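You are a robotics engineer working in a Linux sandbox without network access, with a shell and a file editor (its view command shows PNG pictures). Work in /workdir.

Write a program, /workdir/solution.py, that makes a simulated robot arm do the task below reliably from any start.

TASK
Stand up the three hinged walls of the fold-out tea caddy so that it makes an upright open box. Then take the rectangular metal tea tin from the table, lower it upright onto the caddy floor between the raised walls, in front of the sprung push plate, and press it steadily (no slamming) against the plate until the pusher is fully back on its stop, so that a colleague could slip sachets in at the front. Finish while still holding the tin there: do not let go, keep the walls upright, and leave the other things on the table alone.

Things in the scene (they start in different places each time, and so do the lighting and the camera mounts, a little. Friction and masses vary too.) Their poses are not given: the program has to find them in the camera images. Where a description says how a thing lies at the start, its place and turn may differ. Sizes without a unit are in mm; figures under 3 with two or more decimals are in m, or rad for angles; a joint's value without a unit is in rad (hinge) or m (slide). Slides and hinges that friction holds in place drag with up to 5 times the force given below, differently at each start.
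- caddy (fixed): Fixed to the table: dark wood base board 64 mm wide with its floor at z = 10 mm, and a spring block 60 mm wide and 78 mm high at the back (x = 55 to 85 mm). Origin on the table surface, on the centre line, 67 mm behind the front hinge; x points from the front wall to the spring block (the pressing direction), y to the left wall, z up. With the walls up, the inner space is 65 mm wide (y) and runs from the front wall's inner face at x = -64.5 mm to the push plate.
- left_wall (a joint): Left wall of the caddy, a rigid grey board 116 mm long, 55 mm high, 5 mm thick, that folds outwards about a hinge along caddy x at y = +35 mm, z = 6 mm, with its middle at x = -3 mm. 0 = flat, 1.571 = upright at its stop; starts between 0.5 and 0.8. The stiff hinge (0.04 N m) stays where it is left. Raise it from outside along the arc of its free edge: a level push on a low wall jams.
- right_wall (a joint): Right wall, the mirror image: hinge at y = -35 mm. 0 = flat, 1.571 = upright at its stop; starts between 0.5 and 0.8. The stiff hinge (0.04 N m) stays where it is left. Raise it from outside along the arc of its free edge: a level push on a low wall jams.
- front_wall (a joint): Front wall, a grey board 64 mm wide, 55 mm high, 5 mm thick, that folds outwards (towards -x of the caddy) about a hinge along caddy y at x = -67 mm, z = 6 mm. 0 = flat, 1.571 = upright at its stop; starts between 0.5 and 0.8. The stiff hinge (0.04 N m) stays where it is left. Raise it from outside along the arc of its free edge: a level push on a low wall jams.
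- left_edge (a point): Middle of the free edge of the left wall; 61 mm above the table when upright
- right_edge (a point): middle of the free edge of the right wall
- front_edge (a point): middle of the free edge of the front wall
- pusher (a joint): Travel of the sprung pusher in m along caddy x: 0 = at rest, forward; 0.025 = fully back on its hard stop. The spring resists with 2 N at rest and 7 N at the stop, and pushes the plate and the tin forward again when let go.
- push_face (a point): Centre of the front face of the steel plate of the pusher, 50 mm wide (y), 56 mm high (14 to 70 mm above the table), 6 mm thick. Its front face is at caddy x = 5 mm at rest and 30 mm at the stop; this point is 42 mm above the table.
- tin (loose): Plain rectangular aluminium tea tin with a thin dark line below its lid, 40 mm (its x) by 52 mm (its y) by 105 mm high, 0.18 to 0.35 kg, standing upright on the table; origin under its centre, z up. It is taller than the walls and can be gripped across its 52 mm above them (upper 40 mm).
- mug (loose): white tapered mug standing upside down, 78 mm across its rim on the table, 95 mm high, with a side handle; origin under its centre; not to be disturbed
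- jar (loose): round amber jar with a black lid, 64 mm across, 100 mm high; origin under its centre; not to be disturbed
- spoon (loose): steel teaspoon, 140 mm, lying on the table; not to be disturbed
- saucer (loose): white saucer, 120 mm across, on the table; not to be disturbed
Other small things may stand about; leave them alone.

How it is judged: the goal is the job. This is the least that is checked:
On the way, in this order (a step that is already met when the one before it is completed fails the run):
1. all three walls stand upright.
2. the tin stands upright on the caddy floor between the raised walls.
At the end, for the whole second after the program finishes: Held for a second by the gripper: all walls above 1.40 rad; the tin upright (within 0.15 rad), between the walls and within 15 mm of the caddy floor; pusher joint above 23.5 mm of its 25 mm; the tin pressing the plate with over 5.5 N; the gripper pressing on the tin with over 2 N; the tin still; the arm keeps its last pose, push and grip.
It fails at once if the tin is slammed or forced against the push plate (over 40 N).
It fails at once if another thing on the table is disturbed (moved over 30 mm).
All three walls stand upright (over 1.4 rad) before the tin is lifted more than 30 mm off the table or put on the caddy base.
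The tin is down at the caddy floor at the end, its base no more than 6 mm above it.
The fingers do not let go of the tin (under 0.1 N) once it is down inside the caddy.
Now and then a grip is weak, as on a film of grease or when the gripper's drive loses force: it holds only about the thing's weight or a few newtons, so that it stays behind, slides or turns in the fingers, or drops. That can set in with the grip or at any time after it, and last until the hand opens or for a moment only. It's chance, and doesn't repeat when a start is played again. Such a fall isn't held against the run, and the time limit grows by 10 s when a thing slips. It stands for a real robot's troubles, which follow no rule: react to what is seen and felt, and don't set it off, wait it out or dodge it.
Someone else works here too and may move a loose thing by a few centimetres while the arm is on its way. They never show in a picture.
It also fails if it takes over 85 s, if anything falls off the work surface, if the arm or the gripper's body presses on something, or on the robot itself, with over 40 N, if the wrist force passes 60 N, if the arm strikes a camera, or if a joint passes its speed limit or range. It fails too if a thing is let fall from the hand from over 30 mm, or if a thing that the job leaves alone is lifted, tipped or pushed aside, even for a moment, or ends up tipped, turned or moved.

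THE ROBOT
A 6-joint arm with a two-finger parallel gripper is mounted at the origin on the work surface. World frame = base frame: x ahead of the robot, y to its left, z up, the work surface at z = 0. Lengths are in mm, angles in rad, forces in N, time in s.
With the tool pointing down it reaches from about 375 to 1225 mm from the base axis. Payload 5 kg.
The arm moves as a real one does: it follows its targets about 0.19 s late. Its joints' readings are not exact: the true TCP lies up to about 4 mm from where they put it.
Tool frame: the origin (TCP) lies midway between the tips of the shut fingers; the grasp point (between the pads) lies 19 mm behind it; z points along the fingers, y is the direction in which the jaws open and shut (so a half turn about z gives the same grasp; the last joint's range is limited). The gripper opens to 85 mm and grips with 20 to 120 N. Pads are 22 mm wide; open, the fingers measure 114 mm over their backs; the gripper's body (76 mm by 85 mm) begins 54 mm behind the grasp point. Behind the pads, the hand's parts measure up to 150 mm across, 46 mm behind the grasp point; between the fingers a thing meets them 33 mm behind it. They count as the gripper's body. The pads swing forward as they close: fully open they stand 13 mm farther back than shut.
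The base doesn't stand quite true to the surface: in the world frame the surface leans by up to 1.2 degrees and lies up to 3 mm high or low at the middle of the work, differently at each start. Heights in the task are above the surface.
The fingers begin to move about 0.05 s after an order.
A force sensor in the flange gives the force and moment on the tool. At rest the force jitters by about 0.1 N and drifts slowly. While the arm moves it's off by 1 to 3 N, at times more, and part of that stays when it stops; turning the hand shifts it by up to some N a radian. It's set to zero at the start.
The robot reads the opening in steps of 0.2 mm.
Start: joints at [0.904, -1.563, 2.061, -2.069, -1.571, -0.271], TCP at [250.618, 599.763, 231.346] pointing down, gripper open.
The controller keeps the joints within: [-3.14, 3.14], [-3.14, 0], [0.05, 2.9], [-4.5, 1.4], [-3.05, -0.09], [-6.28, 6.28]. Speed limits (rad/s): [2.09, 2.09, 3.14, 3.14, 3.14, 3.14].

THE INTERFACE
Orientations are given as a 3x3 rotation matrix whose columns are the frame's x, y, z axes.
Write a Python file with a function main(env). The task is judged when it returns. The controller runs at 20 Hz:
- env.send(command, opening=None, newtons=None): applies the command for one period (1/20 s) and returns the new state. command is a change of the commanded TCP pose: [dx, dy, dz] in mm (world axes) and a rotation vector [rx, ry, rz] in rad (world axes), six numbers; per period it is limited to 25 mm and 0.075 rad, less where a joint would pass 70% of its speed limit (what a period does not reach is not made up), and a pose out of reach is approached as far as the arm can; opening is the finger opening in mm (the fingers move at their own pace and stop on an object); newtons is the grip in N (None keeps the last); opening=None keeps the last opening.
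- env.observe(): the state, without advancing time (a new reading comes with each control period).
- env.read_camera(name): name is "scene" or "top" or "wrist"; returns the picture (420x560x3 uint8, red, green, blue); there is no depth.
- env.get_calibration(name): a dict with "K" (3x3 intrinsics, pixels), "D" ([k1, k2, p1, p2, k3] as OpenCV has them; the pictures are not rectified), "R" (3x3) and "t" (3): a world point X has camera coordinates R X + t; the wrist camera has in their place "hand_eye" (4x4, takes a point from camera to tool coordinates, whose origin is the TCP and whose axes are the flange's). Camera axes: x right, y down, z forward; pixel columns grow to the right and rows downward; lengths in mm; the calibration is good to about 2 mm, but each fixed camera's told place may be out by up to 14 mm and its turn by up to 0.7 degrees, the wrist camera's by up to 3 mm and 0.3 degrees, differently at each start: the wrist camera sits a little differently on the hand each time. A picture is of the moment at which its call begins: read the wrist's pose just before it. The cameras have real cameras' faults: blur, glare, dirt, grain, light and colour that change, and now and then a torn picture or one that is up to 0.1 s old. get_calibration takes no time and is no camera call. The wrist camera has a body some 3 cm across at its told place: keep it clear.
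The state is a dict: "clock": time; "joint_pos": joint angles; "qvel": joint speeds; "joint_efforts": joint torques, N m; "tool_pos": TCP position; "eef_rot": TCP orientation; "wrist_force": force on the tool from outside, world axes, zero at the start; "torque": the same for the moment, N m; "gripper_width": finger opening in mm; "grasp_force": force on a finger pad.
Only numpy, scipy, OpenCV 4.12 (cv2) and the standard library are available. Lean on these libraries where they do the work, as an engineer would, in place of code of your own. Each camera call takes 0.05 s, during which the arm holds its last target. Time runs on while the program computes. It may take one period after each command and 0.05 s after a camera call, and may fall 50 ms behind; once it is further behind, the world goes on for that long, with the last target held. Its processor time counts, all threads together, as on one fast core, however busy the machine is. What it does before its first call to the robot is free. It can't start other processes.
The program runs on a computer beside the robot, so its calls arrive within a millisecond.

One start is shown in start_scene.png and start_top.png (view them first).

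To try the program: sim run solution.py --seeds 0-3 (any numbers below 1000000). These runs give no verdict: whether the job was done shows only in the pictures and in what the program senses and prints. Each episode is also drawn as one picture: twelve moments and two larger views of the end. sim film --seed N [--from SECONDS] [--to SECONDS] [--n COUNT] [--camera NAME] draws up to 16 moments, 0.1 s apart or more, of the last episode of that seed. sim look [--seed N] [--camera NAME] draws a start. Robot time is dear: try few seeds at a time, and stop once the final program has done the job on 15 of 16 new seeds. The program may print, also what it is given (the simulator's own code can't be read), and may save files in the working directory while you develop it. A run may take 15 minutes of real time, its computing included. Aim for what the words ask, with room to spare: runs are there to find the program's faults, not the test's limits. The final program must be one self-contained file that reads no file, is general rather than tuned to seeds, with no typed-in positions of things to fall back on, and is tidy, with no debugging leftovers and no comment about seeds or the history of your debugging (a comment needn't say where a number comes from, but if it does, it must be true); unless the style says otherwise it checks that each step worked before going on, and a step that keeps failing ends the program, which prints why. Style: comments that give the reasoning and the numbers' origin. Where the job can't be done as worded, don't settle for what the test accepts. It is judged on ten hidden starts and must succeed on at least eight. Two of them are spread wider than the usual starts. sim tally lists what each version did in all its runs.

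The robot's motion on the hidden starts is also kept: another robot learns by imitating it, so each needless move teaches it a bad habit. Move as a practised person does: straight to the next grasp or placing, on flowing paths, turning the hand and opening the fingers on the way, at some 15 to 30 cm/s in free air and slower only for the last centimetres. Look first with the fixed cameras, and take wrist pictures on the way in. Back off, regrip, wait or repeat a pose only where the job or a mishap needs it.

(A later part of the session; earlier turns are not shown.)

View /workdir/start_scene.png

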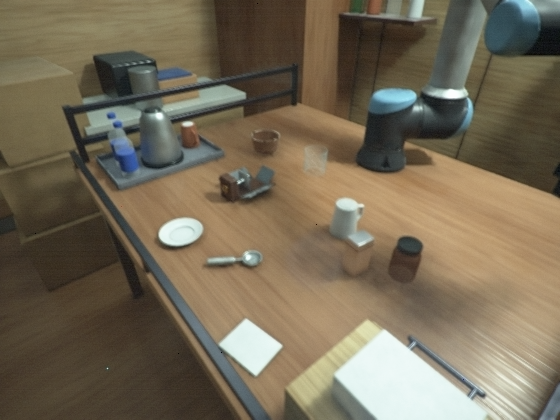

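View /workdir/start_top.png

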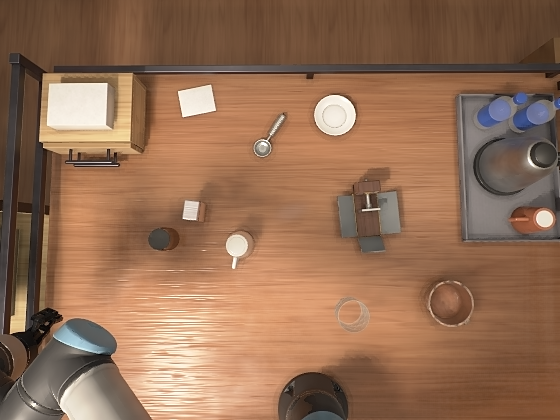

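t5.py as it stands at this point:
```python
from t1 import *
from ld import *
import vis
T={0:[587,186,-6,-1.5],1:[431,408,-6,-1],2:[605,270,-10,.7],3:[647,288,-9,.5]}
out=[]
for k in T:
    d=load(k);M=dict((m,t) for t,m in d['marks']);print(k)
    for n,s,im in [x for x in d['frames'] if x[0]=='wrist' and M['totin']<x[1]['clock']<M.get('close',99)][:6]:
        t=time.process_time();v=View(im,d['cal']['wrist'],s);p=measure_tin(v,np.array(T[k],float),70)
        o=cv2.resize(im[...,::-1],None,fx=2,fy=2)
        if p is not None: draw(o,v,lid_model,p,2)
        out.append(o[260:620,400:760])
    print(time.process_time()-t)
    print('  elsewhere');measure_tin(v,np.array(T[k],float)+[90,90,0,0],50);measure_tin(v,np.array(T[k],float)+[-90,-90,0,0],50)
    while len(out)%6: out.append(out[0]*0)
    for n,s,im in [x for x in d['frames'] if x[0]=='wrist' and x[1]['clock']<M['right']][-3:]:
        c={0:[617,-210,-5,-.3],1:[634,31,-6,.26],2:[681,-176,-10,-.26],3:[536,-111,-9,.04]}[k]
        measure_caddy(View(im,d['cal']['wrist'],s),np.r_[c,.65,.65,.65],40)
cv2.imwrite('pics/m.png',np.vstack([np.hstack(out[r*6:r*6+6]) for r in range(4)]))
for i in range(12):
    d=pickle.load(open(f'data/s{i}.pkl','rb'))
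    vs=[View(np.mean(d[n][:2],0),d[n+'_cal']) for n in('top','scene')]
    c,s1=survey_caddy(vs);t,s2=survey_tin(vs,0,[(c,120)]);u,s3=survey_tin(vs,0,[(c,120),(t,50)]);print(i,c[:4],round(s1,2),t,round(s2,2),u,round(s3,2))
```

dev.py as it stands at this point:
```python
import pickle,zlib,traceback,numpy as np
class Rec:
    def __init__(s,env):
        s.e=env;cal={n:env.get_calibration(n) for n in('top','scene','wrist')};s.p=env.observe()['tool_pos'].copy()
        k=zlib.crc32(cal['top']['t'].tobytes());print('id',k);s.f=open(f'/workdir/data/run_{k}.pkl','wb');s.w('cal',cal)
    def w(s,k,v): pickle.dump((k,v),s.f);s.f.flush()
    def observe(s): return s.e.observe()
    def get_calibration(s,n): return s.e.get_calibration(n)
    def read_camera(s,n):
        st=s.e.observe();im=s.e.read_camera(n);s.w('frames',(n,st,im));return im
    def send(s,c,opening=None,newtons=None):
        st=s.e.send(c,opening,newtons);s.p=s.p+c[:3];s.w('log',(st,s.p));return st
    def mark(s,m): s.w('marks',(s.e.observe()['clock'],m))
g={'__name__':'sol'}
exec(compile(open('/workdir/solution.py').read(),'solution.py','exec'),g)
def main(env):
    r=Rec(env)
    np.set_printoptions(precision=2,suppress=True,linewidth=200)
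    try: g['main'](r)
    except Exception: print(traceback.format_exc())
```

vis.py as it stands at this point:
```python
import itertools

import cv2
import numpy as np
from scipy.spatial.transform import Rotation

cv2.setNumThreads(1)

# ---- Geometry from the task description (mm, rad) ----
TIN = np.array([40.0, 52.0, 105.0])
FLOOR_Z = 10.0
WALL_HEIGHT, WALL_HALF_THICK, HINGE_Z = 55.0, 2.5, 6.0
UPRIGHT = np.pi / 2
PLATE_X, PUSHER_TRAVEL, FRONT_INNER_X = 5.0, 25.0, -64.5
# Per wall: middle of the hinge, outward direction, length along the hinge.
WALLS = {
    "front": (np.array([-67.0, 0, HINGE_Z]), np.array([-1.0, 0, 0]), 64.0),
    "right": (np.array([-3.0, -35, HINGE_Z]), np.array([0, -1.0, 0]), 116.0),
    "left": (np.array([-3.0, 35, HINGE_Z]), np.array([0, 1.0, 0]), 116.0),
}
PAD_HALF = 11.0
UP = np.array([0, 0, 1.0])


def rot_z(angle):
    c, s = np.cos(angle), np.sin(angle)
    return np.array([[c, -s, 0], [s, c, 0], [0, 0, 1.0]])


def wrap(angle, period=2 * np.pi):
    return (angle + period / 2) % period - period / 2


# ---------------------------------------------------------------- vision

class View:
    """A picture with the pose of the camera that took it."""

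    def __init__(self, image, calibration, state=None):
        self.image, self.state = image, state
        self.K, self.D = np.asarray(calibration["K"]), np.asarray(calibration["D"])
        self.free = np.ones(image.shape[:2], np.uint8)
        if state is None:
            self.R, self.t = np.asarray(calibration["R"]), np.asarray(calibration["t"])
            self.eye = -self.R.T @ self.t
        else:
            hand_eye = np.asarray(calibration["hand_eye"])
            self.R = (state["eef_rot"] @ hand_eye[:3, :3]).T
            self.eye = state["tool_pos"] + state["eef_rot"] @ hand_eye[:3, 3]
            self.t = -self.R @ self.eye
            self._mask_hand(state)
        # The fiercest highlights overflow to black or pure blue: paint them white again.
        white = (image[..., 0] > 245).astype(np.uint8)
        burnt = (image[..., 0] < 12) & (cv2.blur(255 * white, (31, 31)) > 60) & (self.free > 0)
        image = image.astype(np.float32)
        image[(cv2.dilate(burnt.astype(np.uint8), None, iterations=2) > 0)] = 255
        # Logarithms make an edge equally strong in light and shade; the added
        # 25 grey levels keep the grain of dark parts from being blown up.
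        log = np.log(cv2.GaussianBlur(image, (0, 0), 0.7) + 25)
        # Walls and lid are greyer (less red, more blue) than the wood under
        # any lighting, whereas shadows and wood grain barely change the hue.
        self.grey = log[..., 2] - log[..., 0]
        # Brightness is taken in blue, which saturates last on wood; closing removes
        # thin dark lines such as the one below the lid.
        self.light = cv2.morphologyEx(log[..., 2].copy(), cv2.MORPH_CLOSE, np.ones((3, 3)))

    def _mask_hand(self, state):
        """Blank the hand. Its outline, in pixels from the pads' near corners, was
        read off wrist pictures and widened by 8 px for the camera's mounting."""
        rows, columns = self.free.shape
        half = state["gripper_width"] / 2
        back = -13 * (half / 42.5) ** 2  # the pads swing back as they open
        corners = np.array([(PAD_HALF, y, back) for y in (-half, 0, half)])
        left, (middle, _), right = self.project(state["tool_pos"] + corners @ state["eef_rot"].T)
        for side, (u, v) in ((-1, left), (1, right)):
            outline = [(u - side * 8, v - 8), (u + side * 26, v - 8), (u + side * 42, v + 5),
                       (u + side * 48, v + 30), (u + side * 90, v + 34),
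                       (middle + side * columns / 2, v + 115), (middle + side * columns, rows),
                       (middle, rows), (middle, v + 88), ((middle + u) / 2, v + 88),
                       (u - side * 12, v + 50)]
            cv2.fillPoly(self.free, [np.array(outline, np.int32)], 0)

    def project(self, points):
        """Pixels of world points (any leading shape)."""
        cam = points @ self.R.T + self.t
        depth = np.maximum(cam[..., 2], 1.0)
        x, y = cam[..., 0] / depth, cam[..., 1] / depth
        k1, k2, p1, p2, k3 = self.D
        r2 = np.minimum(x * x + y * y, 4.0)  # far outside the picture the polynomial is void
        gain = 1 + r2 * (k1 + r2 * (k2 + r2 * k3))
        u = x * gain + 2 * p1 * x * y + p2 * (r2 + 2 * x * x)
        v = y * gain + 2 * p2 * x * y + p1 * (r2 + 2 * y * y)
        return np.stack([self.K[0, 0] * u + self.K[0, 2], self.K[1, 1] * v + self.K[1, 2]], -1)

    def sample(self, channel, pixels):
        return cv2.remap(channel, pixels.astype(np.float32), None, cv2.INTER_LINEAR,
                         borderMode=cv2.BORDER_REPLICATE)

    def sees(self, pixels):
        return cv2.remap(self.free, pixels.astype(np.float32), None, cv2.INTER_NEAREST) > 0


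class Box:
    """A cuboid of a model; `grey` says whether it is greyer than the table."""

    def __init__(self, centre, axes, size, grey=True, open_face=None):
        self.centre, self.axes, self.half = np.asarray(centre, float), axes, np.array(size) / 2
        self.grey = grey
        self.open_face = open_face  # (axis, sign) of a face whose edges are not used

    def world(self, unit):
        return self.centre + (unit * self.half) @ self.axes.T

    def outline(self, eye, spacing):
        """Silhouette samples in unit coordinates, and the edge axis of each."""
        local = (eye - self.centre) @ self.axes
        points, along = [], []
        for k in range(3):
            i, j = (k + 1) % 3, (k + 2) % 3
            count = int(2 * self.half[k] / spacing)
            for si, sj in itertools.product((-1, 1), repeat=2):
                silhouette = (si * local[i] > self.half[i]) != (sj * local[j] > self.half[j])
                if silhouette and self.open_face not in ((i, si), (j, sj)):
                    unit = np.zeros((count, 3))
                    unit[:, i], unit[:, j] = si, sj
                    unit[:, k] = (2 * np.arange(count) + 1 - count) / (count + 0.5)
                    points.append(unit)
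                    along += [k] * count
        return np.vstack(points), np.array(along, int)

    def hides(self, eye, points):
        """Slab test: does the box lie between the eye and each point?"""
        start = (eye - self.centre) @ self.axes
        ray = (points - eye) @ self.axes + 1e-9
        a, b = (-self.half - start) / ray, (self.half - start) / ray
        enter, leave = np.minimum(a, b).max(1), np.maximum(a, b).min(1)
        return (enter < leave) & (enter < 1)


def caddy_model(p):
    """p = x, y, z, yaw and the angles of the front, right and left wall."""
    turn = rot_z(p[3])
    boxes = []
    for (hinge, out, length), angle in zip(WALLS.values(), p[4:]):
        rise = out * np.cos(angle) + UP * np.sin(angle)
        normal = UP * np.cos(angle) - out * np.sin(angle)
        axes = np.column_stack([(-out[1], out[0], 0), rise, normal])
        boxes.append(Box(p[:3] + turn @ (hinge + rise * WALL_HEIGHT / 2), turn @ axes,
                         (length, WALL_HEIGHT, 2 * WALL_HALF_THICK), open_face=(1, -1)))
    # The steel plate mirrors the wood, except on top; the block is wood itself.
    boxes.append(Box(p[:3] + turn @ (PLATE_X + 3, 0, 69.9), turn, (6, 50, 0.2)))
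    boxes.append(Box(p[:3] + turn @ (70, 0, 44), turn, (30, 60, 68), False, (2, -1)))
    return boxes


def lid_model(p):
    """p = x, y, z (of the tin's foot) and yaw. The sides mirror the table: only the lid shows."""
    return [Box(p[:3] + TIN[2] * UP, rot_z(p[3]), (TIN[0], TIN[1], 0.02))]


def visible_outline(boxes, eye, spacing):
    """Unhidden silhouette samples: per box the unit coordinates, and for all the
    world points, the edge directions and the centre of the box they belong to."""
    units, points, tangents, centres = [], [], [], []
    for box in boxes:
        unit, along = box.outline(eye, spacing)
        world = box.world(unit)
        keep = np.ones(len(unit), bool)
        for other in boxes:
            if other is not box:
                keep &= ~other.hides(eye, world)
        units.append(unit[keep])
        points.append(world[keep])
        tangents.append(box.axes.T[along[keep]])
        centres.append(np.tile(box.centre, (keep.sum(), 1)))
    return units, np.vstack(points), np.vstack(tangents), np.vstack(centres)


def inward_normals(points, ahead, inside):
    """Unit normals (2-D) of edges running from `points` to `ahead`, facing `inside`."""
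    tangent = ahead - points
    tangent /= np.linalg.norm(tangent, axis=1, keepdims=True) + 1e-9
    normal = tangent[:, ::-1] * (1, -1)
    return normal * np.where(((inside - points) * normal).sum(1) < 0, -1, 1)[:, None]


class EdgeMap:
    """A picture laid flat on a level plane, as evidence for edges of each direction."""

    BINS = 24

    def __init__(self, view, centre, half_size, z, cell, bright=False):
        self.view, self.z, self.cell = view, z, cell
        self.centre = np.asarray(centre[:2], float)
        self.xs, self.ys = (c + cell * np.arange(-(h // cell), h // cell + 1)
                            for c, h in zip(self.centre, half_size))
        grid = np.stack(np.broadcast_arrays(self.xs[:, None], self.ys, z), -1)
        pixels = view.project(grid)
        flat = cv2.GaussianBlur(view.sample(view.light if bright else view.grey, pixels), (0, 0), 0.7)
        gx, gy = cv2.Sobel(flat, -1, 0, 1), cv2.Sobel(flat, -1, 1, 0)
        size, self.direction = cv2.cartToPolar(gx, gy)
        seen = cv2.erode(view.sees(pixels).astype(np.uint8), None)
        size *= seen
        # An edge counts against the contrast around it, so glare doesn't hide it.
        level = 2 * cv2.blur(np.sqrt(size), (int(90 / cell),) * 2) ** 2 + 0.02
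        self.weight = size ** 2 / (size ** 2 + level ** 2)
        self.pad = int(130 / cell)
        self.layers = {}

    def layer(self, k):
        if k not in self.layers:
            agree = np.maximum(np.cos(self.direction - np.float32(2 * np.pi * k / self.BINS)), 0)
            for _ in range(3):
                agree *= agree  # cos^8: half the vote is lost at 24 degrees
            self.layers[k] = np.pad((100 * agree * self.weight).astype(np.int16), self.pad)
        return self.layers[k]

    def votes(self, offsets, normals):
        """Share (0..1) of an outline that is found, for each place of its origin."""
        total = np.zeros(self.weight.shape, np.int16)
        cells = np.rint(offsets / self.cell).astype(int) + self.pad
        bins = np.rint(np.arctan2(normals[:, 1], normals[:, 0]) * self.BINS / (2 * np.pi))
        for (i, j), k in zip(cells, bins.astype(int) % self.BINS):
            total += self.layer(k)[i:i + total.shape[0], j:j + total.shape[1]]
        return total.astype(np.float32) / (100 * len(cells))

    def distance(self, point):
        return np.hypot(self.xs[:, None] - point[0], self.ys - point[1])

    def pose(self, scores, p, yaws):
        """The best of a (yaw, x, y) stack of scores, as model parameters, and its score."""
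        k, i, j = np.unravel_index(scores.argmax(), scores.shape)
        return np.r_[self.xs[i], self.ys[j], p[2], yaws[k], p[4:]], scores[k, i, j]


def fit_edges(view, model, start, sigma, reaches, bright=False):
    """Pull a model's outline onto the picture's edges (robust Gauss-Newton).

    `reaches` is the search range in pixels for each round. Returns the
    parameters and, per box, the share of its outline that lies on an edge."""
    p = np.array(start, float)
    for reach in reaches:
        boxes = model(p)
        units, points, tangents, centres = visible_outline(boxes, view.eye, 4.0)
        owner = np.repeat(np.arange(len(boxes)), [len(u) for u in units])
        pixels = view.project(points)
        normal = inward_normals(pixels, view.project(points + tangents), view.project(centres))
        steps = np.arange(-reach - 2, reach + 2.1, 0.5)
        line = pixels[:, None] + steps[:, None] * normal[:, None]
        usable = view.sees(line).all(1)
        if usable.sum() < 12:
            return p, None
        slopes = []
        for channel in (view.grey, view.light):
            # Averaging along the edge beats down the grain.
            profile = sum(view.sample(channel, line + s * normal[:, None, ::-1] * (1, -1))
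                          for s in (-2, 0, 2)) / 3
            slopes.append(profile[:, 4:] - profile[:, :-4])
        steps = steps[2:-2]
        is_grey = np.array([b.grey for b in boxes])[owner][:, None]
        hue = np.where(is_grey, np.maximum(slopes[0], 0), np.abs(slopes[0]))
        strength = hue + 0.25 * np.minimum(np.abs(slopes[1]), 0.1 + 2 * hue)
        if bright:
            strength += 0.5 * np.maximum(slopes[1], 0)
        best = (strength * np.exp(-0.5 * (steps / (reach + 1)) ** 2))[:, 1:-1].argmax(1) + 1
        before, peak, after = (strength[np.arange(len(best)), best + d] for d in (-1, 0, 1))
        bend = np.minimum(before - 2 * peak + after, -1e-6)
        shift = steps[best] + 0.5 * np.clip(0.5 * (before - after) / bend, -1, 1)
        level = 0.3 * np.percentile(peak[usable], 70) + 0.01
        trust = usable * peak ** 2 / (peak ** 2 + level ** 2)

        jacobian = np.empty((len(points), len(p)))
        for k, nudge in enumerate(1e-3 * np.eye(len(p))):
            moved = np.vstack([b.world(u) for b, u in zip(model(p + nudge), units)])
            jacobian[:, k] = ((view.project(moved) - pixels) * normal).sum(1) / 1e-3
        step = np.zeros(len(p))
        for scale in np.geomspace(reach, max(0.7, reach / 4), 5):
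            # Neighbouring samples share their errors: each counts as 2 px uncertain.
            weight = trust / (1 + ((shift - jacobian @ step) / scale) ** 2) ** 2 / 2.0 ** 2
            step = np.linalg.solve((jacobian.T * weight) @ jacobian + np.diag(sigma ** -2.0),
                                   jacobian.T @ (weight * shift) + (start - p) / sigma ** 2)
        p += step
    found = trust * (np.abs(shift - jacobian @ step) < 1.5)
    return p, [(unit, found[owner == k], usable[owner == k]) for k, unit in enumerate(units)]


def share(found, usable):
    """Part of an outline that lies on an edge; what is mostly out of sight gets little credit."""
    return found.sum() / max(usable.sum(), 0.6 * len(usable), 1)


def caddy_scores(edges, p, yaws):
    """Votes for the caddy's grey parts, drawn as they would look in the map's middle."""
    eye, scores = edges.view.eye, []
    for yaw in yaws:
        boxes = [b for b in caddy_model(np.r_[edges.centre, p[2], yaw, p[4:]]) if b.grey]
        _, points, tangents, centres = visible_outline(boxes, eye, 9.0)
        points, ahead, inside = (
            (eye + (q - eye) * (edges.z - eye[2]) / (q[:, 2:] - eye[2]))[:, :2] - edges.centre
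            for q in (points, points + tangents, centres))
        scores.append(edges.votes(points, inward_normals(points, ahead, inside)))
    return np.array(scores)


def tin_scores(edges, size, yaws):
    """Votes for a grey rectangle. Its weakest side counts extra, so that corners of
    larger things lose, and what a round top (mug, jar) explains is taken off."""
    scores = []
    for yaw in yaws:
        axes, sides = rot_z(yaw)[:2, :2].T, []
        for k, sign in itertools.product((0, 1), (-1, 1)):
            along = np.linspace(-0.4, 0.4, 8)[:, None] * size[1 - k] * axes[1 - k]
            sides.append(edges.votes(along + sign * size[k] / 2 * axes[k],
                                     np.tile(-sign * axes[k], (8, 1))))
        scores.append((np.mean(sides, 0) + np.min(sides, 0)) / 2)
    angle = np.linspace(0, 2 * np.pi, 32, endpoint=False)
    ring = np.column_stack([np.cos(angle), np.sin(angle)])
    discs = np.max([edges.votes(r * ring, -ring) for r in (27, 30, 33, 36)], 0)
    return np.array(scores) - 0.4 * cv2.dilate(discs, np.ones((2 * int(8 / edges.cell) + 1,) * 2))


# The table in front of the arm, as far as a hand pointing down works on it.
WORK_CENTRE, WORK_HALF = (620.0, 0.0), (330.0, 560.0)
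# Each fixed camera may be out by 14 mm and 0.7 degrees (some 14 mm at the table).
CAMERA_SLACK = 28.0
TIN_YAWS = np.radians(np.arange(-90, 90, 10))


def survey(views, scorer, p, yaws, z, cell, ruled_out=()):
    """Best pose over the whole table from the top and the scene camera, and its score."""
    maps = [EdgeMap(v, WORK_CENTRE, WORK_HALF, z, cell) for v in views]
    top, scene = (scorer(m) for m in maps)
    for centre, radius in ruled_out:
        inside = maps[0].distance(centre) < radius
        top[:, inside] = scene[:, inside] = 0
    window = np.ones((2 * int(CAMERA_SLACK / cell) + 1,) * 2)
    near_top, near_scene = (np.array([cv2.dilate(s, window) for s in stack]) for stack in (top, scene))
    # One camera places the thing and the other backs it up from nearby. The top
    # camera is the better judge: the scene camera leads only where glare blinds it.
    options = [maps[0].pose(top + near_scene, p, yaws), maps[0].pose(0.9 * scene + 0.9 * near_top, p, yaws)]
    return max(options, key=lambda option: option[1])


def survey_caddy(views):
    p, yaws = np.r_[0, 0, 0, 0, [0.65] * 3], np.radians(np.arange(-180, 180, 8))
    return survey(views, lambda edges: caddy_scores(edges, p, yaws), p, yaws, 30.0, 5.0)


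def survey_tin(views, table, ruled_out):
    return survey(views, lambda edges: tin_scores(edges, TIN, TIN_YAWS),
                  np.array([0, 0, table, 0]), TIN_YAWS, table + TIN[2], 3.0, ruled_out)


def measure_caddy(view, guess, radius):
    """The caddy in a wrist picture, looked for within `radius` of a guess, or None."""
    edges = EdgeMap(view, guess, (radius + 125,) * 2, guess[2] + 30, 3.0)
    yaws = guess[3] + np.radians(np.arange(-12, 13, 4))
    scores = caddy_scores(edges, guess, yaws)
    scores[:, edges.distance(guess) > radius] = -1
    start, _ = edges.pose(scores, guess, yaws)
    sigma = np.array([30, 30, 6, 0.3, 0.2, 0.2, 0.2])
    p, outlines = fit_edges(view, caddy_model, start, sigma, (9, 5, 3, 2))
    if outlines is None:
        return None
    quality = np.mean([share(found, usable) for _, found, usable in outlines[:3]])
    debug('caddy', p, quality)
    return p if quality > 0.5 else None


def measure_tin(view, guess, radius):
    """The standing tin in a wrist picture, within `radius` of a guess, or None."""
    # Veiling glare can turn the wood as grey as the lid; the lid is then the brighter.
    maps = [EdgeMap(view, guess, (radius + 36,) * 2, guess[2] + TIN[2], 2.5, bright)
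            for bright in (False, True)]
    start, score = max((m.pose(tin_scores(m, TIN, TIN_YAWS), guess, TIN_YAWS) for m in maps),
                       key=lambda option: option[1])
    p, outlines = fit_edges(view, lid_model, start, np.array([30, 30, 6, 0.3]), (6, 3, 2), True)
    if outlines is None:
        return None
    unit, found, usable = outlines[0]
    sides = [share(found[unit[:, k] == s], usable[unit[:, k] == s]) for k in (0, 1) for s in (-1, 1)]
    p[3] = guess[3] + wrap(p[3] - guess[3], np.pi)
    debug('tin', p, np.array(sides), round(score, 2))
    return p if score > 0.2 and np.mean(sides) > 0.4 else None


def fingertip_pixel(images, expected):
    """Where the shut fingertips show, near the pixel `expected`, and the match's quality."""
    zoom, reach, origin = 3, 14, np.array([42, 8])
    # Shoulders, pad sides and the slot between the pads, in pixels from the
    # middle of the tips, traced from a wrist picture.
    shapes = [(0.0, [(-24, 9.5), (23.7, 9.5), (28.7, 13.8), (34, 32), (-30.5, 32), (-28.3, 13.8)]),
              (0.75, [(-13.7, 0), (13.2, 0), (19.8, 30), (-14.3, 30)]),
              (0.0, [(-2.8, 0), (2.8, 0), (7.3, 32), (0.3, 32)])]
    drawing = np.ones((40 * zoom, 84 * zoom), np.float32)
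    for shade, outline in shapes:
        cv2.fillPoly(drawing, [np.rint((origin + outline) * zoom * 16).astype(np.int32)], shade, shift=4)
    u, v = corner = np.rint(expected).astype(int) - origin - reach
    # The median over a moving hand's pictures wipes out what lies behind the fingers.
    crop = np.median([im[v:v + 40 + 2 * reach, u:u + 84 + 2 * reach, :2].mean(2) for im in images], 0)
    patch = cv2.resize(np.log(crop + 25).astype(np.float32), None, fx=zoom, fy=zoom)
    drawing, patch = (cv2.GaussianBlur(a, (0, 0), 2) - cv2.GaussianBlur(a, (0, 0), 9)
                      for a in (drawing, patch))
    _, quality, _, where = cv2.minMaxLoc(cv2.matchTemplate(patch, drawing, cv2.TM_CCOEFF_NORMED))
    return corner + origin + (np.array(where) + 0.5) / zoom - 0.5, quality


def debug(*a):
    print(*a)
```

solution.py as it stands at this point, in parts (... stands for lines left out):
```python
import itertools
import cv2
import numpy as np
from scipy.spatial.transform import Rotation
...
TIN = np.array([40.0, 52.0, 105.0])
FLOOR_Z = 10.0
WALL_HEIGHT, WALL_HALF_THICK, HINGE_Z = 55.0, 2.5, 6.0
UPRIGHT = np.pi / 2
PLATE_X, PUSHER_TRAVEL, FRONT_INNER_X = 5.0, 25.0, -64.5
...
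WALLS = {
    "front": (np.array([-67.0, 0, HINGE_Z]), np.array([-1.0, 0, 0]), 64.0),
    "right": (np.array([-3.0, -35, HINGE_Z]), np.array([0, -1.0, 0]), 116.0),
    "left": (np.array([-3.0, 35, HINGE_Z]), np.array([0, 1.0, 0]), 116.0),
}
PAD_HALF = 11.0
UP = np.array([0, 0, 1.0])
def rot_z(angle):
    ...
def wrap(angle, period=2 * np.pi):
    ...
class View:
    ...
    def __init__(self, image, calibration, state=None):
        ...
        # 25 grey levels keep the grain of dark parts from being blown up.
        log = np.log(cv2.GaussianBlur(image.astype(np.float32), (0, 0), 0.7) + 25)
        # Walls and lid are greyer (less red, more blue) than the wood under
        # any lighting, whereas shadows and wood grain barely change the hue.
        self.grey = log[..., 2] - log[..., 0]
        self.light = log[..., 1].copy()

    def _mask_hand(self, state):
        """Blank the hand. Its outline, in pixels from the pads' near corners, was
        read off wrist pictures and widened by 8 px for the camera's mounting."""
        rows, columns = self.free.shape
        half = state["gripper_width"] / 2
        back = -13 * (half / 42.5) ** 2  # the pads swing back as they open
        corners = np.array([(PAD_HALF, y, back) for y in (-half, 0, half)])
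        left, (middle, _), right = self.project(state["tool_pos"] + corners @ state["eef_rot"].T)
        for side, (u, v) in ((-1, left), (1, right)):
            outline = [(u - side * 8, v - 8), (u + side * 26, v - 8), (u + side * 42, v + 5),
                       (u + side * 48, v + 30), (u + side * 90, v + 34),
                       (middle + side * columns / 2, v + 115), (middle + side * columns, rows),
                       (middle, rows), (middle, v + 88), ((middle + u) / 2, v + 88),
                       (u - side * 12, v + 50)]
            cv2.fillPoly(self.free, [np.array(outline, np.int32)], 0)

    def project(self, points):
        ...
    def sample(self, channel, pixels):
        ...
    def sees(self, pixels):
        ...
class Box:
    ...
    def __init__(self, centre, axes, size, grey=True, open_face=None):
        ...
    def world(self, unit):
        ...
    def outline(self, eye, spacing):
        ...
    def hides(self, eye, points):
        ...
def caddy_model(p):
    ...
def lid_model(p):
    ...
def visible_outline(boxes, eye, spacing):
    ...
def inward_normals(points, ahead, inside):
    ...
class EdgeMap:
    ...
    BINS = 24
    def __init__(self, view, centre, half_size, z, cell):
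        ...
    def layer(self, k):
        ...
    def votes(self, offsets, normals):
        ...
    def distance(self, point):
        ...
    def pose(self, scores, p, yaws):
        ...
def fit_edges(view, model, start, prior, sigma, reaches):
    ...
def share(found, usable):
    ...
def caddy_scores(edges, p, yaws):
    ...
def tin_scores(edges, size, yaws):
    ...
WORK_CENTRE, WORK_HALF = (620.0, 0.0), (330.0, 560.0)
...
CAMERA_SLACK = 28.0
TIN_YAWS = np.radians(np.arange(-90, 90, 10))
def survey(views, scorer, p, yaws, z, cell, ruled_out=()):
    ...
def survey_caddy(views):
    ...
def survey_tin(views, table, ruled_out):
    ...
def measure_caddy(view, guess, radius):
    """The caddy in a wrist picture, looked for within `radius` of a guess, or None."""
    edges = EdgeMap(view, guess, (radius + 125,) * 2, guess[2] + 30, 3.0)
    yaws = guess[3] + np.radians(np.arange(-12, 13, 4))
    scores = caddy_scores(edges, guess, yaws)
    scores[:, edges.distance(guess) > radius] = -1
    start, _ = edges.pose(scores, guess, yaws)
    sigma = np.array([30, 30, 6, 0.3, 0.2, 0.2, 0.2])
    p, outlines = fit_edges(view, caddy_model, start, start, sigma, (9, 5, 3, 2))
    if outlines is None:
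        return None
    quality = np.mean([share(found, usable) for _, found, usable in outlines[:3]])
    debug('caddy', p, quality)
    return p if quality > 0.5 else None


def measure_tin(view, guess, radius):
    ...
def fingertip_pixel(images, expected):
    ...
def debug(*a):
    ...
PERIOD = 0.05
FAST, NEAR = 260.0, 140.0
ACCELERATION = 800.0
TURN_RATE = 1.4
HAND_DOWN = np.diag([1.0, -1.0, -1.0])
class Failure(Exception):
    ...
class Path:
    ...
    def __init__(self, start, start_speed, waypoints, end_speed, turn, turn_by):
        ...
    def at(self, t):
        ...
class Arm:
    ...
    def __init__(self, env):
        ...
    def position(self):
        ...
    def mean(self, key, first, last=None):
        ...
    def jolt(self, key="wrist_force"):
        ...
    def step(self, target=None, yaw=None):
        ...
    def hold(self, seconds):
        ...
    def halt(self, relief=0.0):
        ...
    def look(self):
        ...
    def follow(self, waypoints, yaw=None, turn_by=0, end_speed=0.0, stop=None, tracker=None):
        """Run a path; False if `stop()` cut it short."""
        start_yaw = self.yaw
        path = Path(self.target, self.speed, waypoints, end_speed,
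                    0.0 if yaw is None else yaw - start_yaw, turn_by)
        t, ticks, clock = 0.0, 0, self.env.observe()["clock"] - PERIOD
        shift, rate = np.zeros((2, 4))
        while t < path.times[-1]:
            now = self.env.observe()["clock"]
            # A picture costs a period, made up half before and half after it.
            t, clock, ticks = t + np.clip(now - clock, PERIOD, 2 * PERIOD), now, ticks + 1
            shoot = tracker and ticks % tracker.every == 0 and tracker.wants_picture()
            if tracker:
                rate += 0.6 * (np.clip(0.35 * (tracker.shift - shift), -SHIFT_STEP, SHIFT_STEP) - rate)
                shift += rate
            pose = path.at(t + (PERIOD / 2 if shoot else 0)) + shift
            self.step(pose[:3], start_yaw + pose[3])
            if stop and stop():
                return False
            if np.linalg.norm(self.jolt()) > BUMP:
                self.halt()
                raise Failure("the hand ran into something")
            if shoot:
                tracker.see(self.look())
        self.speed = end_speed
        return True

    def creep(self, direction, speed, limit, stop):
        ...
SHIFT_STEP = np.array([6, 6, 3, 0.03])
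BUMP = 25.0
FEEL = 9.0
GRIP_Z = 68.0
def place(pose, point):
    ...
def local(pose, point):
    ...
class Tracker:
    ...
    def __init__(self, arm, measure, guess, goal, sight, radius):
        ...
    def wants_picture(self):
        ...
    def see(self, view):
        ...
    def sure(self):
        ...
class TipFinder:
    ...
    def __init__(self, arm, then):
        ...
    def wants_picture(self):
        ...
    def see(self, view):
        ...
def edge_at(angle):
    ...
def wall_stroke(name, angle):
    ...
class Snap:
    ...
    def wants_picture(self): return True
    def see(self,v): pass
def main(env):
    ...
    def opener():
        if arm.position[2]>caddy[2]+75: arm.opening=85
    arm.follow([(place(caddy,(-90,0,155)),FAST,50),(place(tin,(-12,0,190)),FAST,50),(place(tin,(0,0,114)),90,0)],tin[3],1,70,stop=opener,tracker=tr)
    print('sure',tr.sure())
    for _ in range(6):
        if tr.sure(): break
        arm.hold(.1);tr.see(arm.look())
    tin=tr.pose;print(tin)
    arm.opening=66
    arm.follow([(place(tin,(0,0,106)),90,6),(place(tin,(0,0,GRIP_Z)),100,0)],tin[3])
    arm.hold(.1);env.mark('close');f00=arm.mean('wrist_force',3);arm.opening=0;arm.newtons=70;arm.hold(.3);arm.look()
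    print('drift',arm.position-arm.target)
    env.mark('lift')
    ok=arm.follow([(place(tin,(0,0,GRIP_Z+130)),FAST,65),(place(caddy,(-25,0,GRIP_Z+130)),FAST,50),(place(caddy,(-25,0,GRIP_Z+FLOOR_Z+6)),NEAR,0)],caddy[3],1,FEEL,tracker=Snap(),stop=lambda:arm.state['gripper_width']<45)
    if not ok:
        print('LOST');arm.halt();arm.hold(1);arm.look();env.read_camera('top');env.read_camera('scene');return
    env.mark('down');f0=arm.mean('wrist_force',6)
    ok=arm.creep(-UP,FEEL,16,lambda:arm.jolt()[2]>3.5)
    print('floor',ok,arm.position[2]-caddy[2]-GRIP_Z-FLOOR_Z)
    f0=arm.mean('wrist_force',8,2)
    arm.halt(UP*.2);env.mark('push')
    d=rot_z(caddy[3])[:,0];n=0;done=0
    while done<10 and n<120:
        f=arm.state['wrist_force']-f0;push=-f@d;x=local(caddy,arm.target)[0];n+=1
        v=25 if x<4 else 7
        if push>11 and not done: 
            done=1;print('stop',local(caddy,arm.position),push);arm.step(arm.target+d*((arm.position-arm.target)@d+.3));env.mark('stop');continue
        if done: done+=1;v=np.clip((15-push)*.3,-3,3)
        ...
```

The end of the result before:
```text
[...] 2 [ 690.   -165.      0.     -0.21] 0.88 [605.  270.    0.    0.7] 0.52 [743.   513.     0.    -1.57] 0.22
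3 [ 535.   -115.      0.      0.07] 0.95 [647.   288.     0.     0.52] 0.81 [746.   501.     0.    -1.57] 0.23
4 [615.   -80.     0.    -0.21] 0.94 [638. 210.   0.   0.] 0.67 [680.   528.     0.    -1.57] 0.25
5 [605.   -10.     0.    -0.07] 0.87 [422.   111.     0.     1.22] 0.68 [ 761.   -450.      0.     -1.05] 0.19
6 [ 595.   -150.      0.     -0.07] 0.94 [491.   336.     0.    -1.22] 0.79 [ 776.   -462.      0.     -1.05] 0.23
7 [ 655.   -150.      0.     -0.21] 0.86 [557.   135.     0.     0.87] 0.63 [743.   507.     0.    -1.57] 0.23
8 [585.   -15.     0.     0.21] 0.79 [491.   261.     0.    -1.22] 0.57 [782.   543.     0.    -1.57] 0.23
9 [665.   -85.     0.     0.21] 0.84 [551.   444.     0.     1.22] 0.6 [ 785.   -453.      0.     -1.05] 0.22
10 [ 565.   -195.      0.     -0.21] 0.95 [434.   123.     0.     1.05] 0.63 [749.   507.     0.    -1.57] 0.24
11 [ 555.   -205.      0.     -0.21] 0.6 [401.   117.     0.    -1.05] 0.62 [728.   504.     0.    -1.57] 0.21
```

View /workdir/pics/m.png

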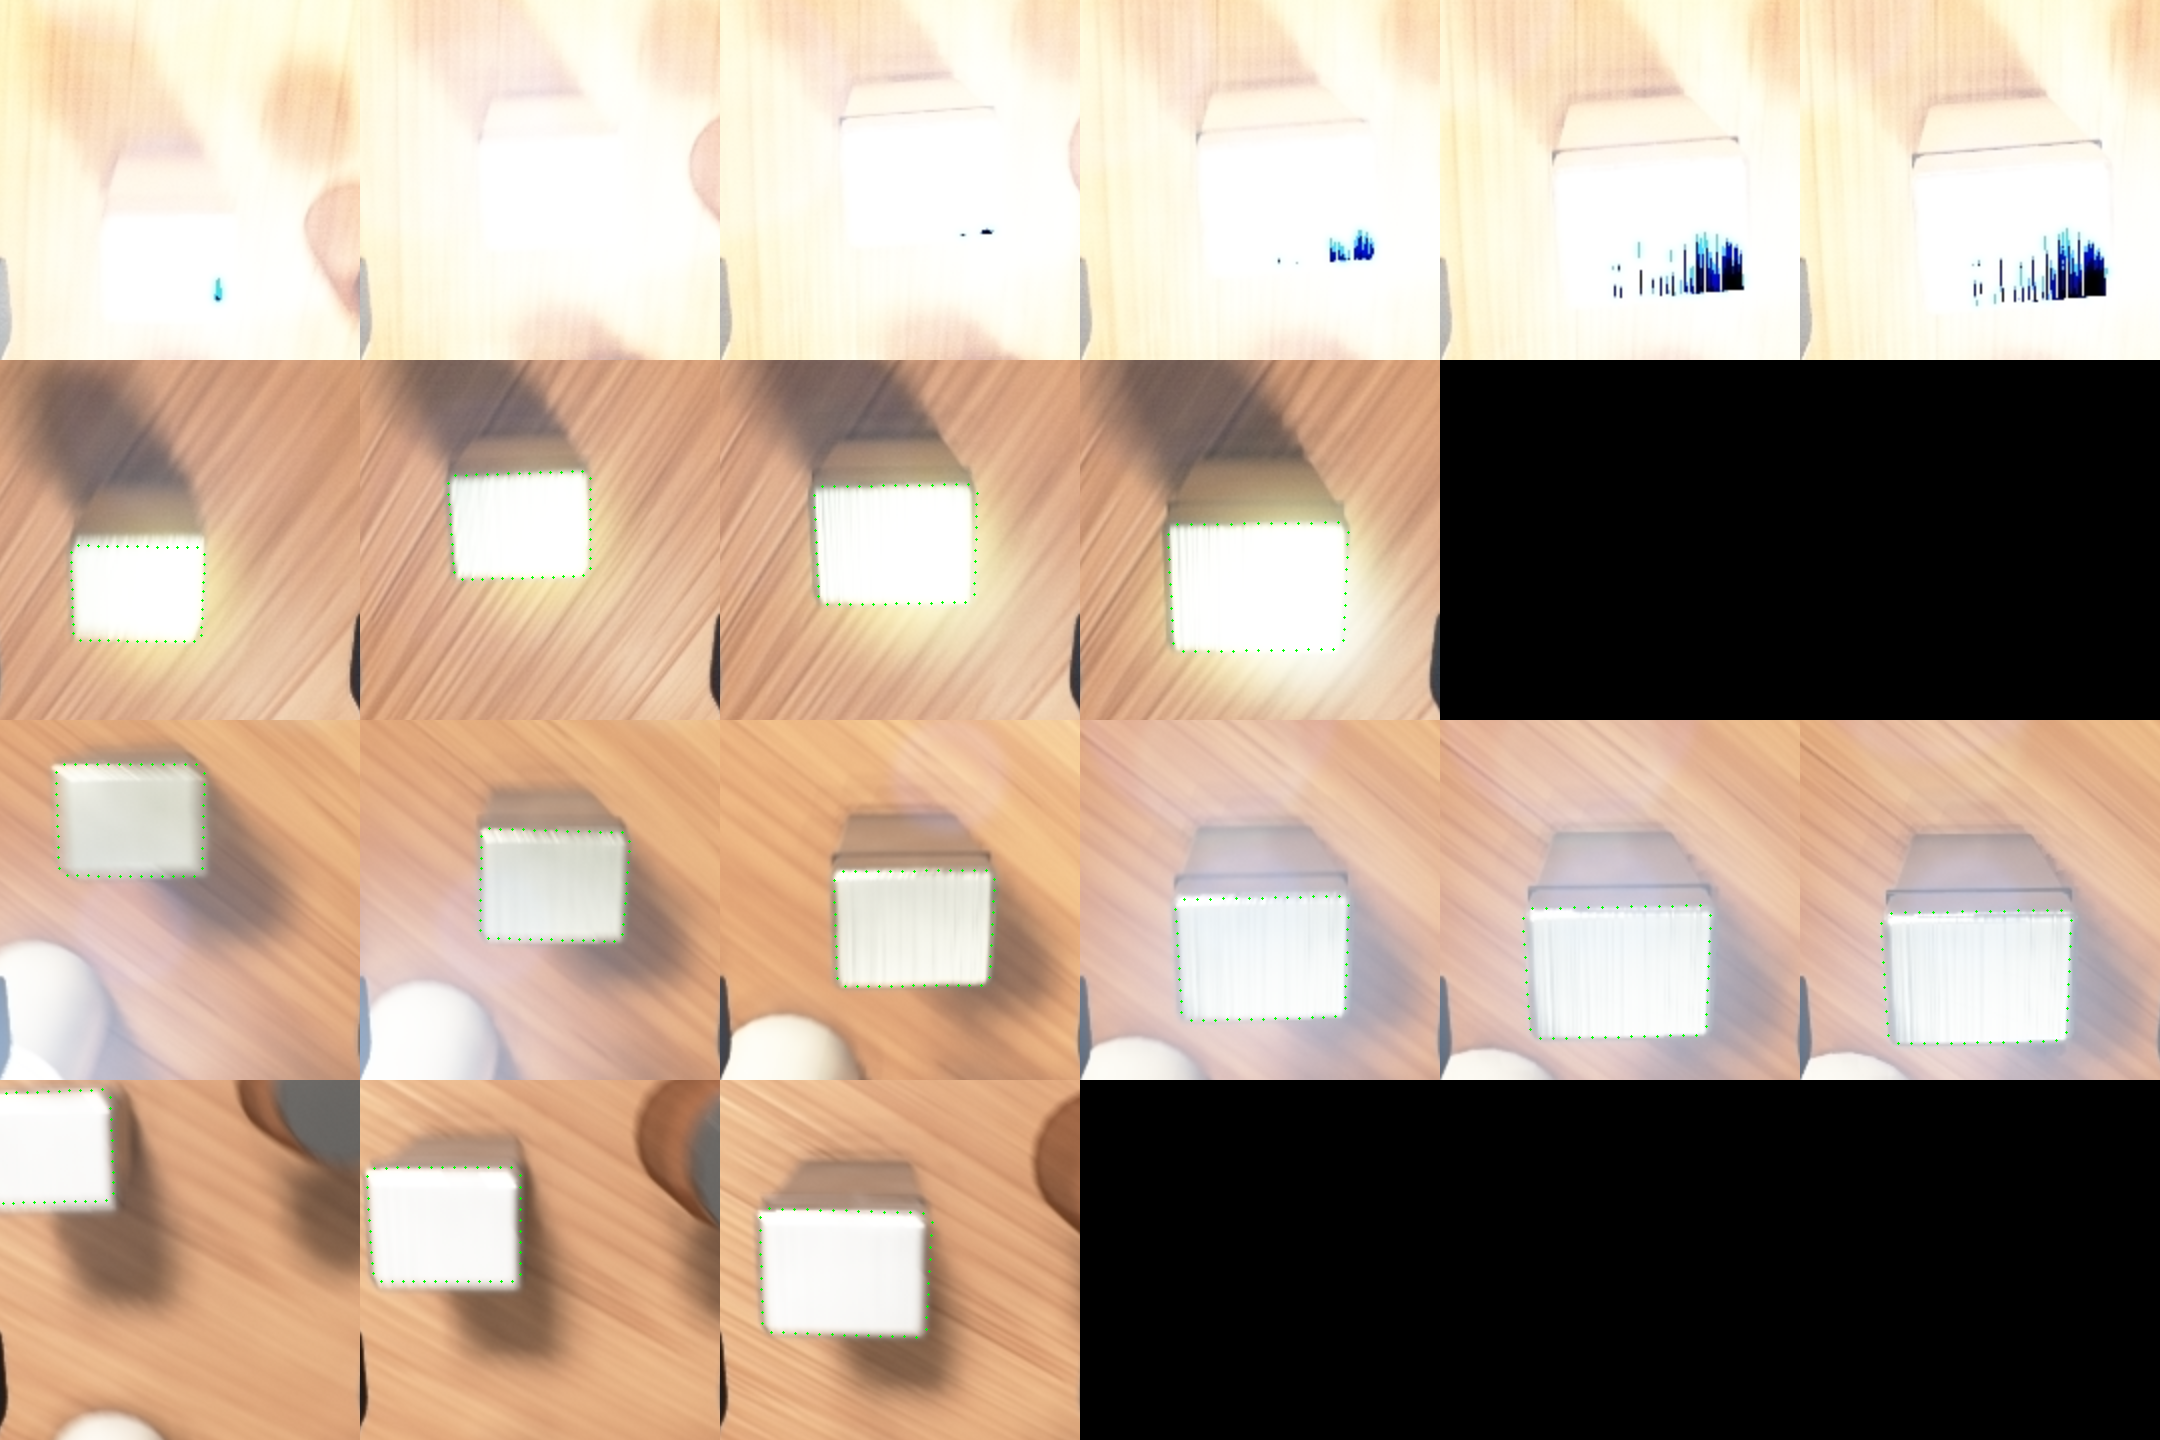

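```bash
cd /workdir; python3 - <<'E'
s=open('vis.py').read()
def rep(a,b):
    global s
    assert a in s,a
    s=s.replace(a,b)
a=s.index("        # The fiercest"); b=s.index("    def _mask_hand")
s=s[:a]+'''        # The fiercest highlights overflow to black or pure blue: paint them white again.
        image = image.astype(np.float32)
        red, blue = image[..., 0], image[..., 2]
        among_white = cv2.blur((red > 245).astype(np.float32), (31, 31)) > 0.35
        image[((red < 12) | (blue > red + 30)) & among_white & (self.free > 0)] = 255
        # Logarithms make an edge equally strong in light and shade; the added
        # 25 grey levels keep the grain of dark parts from being blown up.
        red, _, blue = cv2.split(cv2.GaussianBlur(image, (0, 0), 0.7))
        # Walls and lid are greyer (less red, more blue) than the wood under
        # any lighting, whereas shadows and wood grain barely change the hue.
        self.grey = np.log((blue + 25) / (red + 25))
        # Brightness is taken in blue, which saturates last on wood, and stretched near
        # white for overexposed pictures. Closing removes the thin line below the lid.
        blue = cv2.morphologyEx(blue, cv2.MORPH_CLOSE, np.ones((3, 3)))
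        self.light = np.log(blue + 25) - 0.12 * np.log(257 - blue)

'''+s[b:]
rep("return p if quality > 0.5","return p if quality > 0.38")
open('vis.py','w').write(s)
s=open('mot.py').read()
rep('''            if np.linalg.norm(self.jolt()) > BUMP:
                self.halt()
                raise Failure("the hand ran into something")
''','')
rep("    tin=tr.pose;print(tin)","    tin=tr.pose;print(tin)\n    if not tr.sure(): return")
rep("arm.hold(.1);env.mark('close')","arm.hold(.15);env.mark('close')")
rep("arm.hold(.3);arm.look()","arm.hold(.2);arm.look()")
rep("(place(caddy,(-25,0,GRIP_Z+FLOOR_Z+6)),NEAR,0)],caddy[3],1,FEEL","(place(caddy,(-25,0,GRIP_Z+FLOOR_Z+9)),NEAR,0),(place(caddy,(-25,0,GRIP_Z+FLOOR_Z+4)),14,0)],caddy[3],1,7")
rep("arm.creep(-UP,FEEL,16","arm.creep(-UP,7,16")
rep("v=25 if x<4 else 7","v=25 if x<6 else 6")
rep("@d+.3))","@d+.8))")
rep("done<10","done<14")
rep("np.clip((15-push)*.3,-3,3)","np.clip((15-push)*.25,-2,2)")
rep("lambda:arm.state['gripper_width']<45","lambda:arm.state['gripper_width']<45 or (arm.position[2]<caddy[2]+170 and arm.jolt()[2]>10)")
open('mot.py','w').write(s)
E
python3 t5.py | head -22; cat vis.py mot.py > solution.py; sim run dev.py --seeds 4-11 | grep -v "^    caddy\|drawn"
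```

```text
0
tin [585.62 187.32  -3.92  -1.47] [0.05 0.88 0.54 0.75] 0.25
tin [585.5  189.2   -3.81  -1.48] [0.54 0.84 0.6  0.86] 0.31
tin [585.19 189.84  -4.9   -1.51] [0.62 0.72 0.53 0.8 ] 0.36
tin [585.14 190.68  -5.73  -1.48] [0.59 0.85 0.57 0.8 ] 0.3
tin [584.96 191.85  -7.43  -1.47] [0.49 0.78 0.58 0.79] 0.26
tin [584.89 191.84  -7.69  -1.48] [0.46 0.52 0.54 0.89] 0.24
0.03138223299999998
  elsewhere
tin [608.33 205.99  -5.95  -2.75] [0.02 0.31 0.11 0.55] 0.08
tin [556.41  92.43  -8.55  -0.01] [0.89 0.32 0.03 0.37] 0.13
caddy [ 616.9  -214.09   -4.92   -0.3     0.63    0.81    0.67] 0.5843431242661931
caddy [ 617.   -214.01   -4.37   -0.3     0.64    0.8     0.64] 0.5465469608466591
caddy [ 617.2  -213.59   -4.28   -0.3     0.61    0.79    0.64] 0.517742834149492
1
tin [438.69 399.88  -9.57  -0.99] [0.85 0.   0.81 0.91] 0.59
tin [439.64 399.53 -12.36  -0.98] [0.88 0.86 0.36 0.91] 0.61
tin [438.95 397.53 -11.14  -0.99] [0.84 0.88 0.41 0.93] 0.62
tin [438.43 398.36 -12.14  -0.97] [0.59 0.89 0.69 0.94] 0.45
0.03219163300000005
  elsewhere
tin [521.28 435.38  -4.44  -0.01] [0.8  0.83 0.   0.01] 0.1
seed 4: ran (25.87 s, 0.22 s of it while the program computed)
  peaks (forces smoothed over 0.04 s; joint_speed as a share of its limit): {'wrist_N': 20.32, 'joint_speed': 0.41}
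  printed:
    id 65256515
    [615.   -80.     0.    -0.21   0.65   0.65   0.65] 0.94285715 [638. 210.   0.   0.] 0.6681875
    tips [-1.81  2.46] 0.8723213076591492
    sure True
    [626.35 -88.42  -4.36  -0.26   0.72   0.64   0.65]
    right True 0.19
    left True 0.21
    front True 0.01
    tin [649.57 205.85  -3.72  -0.02] [0.35 0.84 0.65 0.7 ] 0.66
    tin [648.87 206.12  -8.17  -0.07] [0.82 0.91 0.82 0.  ] 0.67
    tin [650.46 207.55 -10.37  -0.06] [0.88 0.9  0.9  0.  ] 0.66
    sure True
    [649.57 206.12  -8.17  -0.06]
    drift [0.43 0.02 0.64]
    floor True -1.3173440738773365
    stop [11.59  0.21 76.39] 16.084946686314215
    end [11.53  0.18 76.43] 13.021779703740366 4.948715910402534 74.68093156814575
seed 5: ran (18.66 s, 0.21 s of it while the program computed)
  peaks (forces smoothed over 0.04 s; joint_speed as a share of its limit): {'wrist_N': 22.49, 'joint_speed': 0.41}
  printed:
    id 1302475308
    [605.   -10.     0.    -0.07   0.65   0.65   0.65] 0.86636364 [422.   111.     0.     1.22] 0.6731563
    tips [0.2  0.14] 0.8304676413536072
    sure True
    [609.47 -17.6   -8.79  -0.15   0.56   0.65   0.5 ]
    right True 1.18
    left True 0.21
    front True 0.93
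    tin [425.83 108.7   -7.15   1.27] [0.83 0.79 0.77 0.51] 0.65
    tin [423.95 108.26  -8.44   1.25] [0.89 0.88 0.59 0.8 ] 0.68
    tin [425.05 109.3  -16.47   1.29] [0.9  0.84 0.   0.91] 0.64
    sure True
    [425.05 108.7   -8.44   1.27]
    drift [ 0.48 -0.08  0.75]
    LOST
seed 6: ran (20.17 s, 0.22 s of it while the program computed)
  peaks (forces smoothed over 0.04 s; joint_speed as a share of its limit): {'wrist_N': 18.8, 'joint_speed': 0.4}
  printed:
    id 2795262839
    [ 595.   -150.      0.     -0.07    0.65    0.65    0.65] 0.9809091 [491.   336.     0.    -1.22] 0.7946875
    tips [0.86 7.13] 0.833362340927124
    sure True
    [ 596.43 -143.26   -2.06   -0.09    0.68    0.71    0.75]
    right True 1.8
    left True -0.06
    front True -0.71
    tin [500.27 336.93  -2.03  -1.25] [0.5  0.83 0.94 0.42] 0.56
    tin [499.29 339.4   -3.07  -1.24] [0.87 0.87 0.95 0.89] 0.65
    tin [498.89 339.17  -4.96  -1.25] [0.9  0.19 0.92 0.84] 0.58
    tin [498.23 340.48  -6.5   -1.25] [0.89 0.45 0.94 0.79] 0.6
    sure True
    [498.89 339.4   -4.96  -1.25]
    drift [0.48 0.17 0.7 ]
    LOST
seed 7: ran (19.72 s, 0.22 s of it while the program computed)
  peaks (forces smoothed over 0.04 s; joint_speed as a share of its limit): {'wrist_N': 12.36, 'joint_speed': 0.4}
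  printed:
    id 3587606570
    [ 655.   -150.      0.     -0.21    0.65    0.65    0.65] 0.8601299 [557.   135.     0.     0.87] 0.6328437
    tips [-3.48  6.12] 0.7511191964149475
    sure True
    [ 657.68 -149.26   -5.58   -0.17    0.55    0.8     0.55]
    right True 0.67
    left True 0.18
    front True 0.64
    tin [561.38 138.09   1.47   0.85] [0.83 0.83 0.33 0.8 ] 0.52
    tin [561.18 137.64  -2.03   0.83] [0.89 0.86 0.45 0.81] 0.58
    tin [560.42 135.97  -7.61   0.84] [0.89 0.85 0.   0.9 ] 0.64
    tin [559.44 137.27  -6.85   0.82] [0.89 0.88 0.9  0.61] 0.69
    sure True
    [560.42 137.27  -6.85   0.83]
    drift [ 0.39 -0.03  0.62]
    LOST
seed 8: ran (19.11 s, 0.16 s of it while the program computed)
  peaks (forces smoothed over 0.04 s; joint_speed as a share of its limit): {'wrist_N': 16.59, 'joint_speed': 0.58}; upsets: ['tin was moved 16 mm at 8.1 s']
  printed:
    id 133153229
    [585.   -15.     0.     0.21   0.65   0.65   0.65] 0.7936022 [491.   261.     0.    -1.22] 0.5730625
    tips [-3.8   7.48] 0.8406502604484558
    sure True
    [588.32 -10.47  -3.94   0.16   0.6    0.64   0.73]
    right True 1.07
    left True 0.02
    front True 0.74
    tin [500.   277.45  -7.43  -1.27] [0.05 0.84 0.9  0.91] 0.61
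    tin [498.44 280.79 -11.19  -1.27] [0.92 0.85 0.83 0.89] 0.68
    tin [498.13 280.64 -11.11  -1.25] [0.94 0.75 0.83 0.87] 0.67
    tin [496.8  282.36 -13.54  -1.28] [0.89 0.81 0.81 0.9 ] 0.69
    sure True
    [498.13 280.79 -11.19  -1.27]
    drift [0.43 0.06 0.73]
    LOST
seed 9: ran (20.76 s, 0.21 s of it while the program computed)
  peaks (forces smoothed over 0.04 s; joint_speed as a share of its limit): {'wrist_N': 16.05, 'joint_speed': 0.39}; upsets: ['tin was moved 22 mm at 16.2 s']
  printed:
    id 2131002023
    [665.   -85.     0.     0.21   0.65   0.65   0.65] 0.8476623 [551.   444.     0.     1.22] 0.62337506
    tips [1.19 5.48] 0.8059382438659668
    sure True
    [653.99 -92.97  -4.46   0.16   0.75   0.79   0.64]
    right True 1.3
    left True -0.07
    front True -0.0
    tin [519.74 428.91  -7.19   1.3 ] [0.53 0.87 0.   0.91] 0.6
    tin [516.88 425.66  -9.97   1.3 ] [0.84 0.9  0.53 0.74] 0.62
    tin [513.76 423.48 -18.04   1.28] [0.9  0.4  0.71 0.43] 0.56
    sure False
    tin [517.14 421.65 -17.09   1.29] [0.89 0.89 0.79 0.5 ] 0.64
    tin [517.17 421.   -18.1    1.31] [0.78 0.87 0.77 0.64] 0.67
    [517.14 421.65 -18.04   1.29]
    drift [0.41 0.18 0.63]
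    LOST
seed 10: ran (20.19 s, 0.19 s of it while the program computed)
  peaks (forces smoothed over 0.04 s; joint_speed as a share of its limit): {'wrist_N': 19.42, 'joint_speed': 0.39}
  printed:
    id 1543226885
    [ 565.   -195.      0.     -0.21    0.65    0.65    0.65] 0.9446753 [434.   123.     0.     1.05] 0.643
    tips [-5.8  7.8] 0.760622501373291
    sure True
    [ 568.16 -201.61   -7.69   -0.23    0.65    0.59    0.52]
    right True 0.36
    left True -0.04
    front True -0.12
    tin [437.53 118.39  -1.45   1.07] [0.8  0.25 0.82 0.05] 0.55
    tin [435.69 119.97  -0.46   1.11] [0.8  0.85 0.93 0.  ] 0.63
    tin [434.7  116.5  -11.71   1.12] [0.81 0.86 0.92 0.91] 0.67
    tin [434.54 115.8  -11.93   1.14] [0.62 0.88 0.85 0.86] 0.68
    sure True
    [434.7  116.5  -11.71   1.12]
    drift [ 0.57 -0.06  0.71]
    LOST
seed 11: ran (19.87 s, 0.23 s of it while the program computed)
  peaks (forces smoothed over 0.04 s; joint_speed as a share of its limit): {'wrist_N': 21.55, 'joint_speed': 0.4}
  printed:
    id 2727393046
    [ 555.   -205.      0.     -0.21    0.65    0.65    0.65] 0.5536363 [401.   117.     0.    -1.05] 0.55525
    tips [-0.14  9.14] 0.8152995109558105
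    sure True
    [ 570.64 -217.6    -7.79   -0.29    0.45    0.8     0.6 ]
    right True -0.41
    left True -0.06
    front True 1.87
    tin [418.26 112.81  -8.12  -0.97] [0.45 0.85 0.84 0.  ] 0.46
    tin [415.72 116.33 -10.65  -0.97] [0.82 0.88 0.75 0.87] 0.66
    tin [413.86 118.8  -16.3   -0.96] [0.21 0.89 0.92 0.75] 0.64
    tin [413.57 119.6  -18.46  -0.97] [0.82 0.84 0.94 0.78] 0.65
    sure True
    [413.86 118.8  -16.3   -0.97]
    drift [ 0.55 -0.13  0.77]
    LOST
8 run
```

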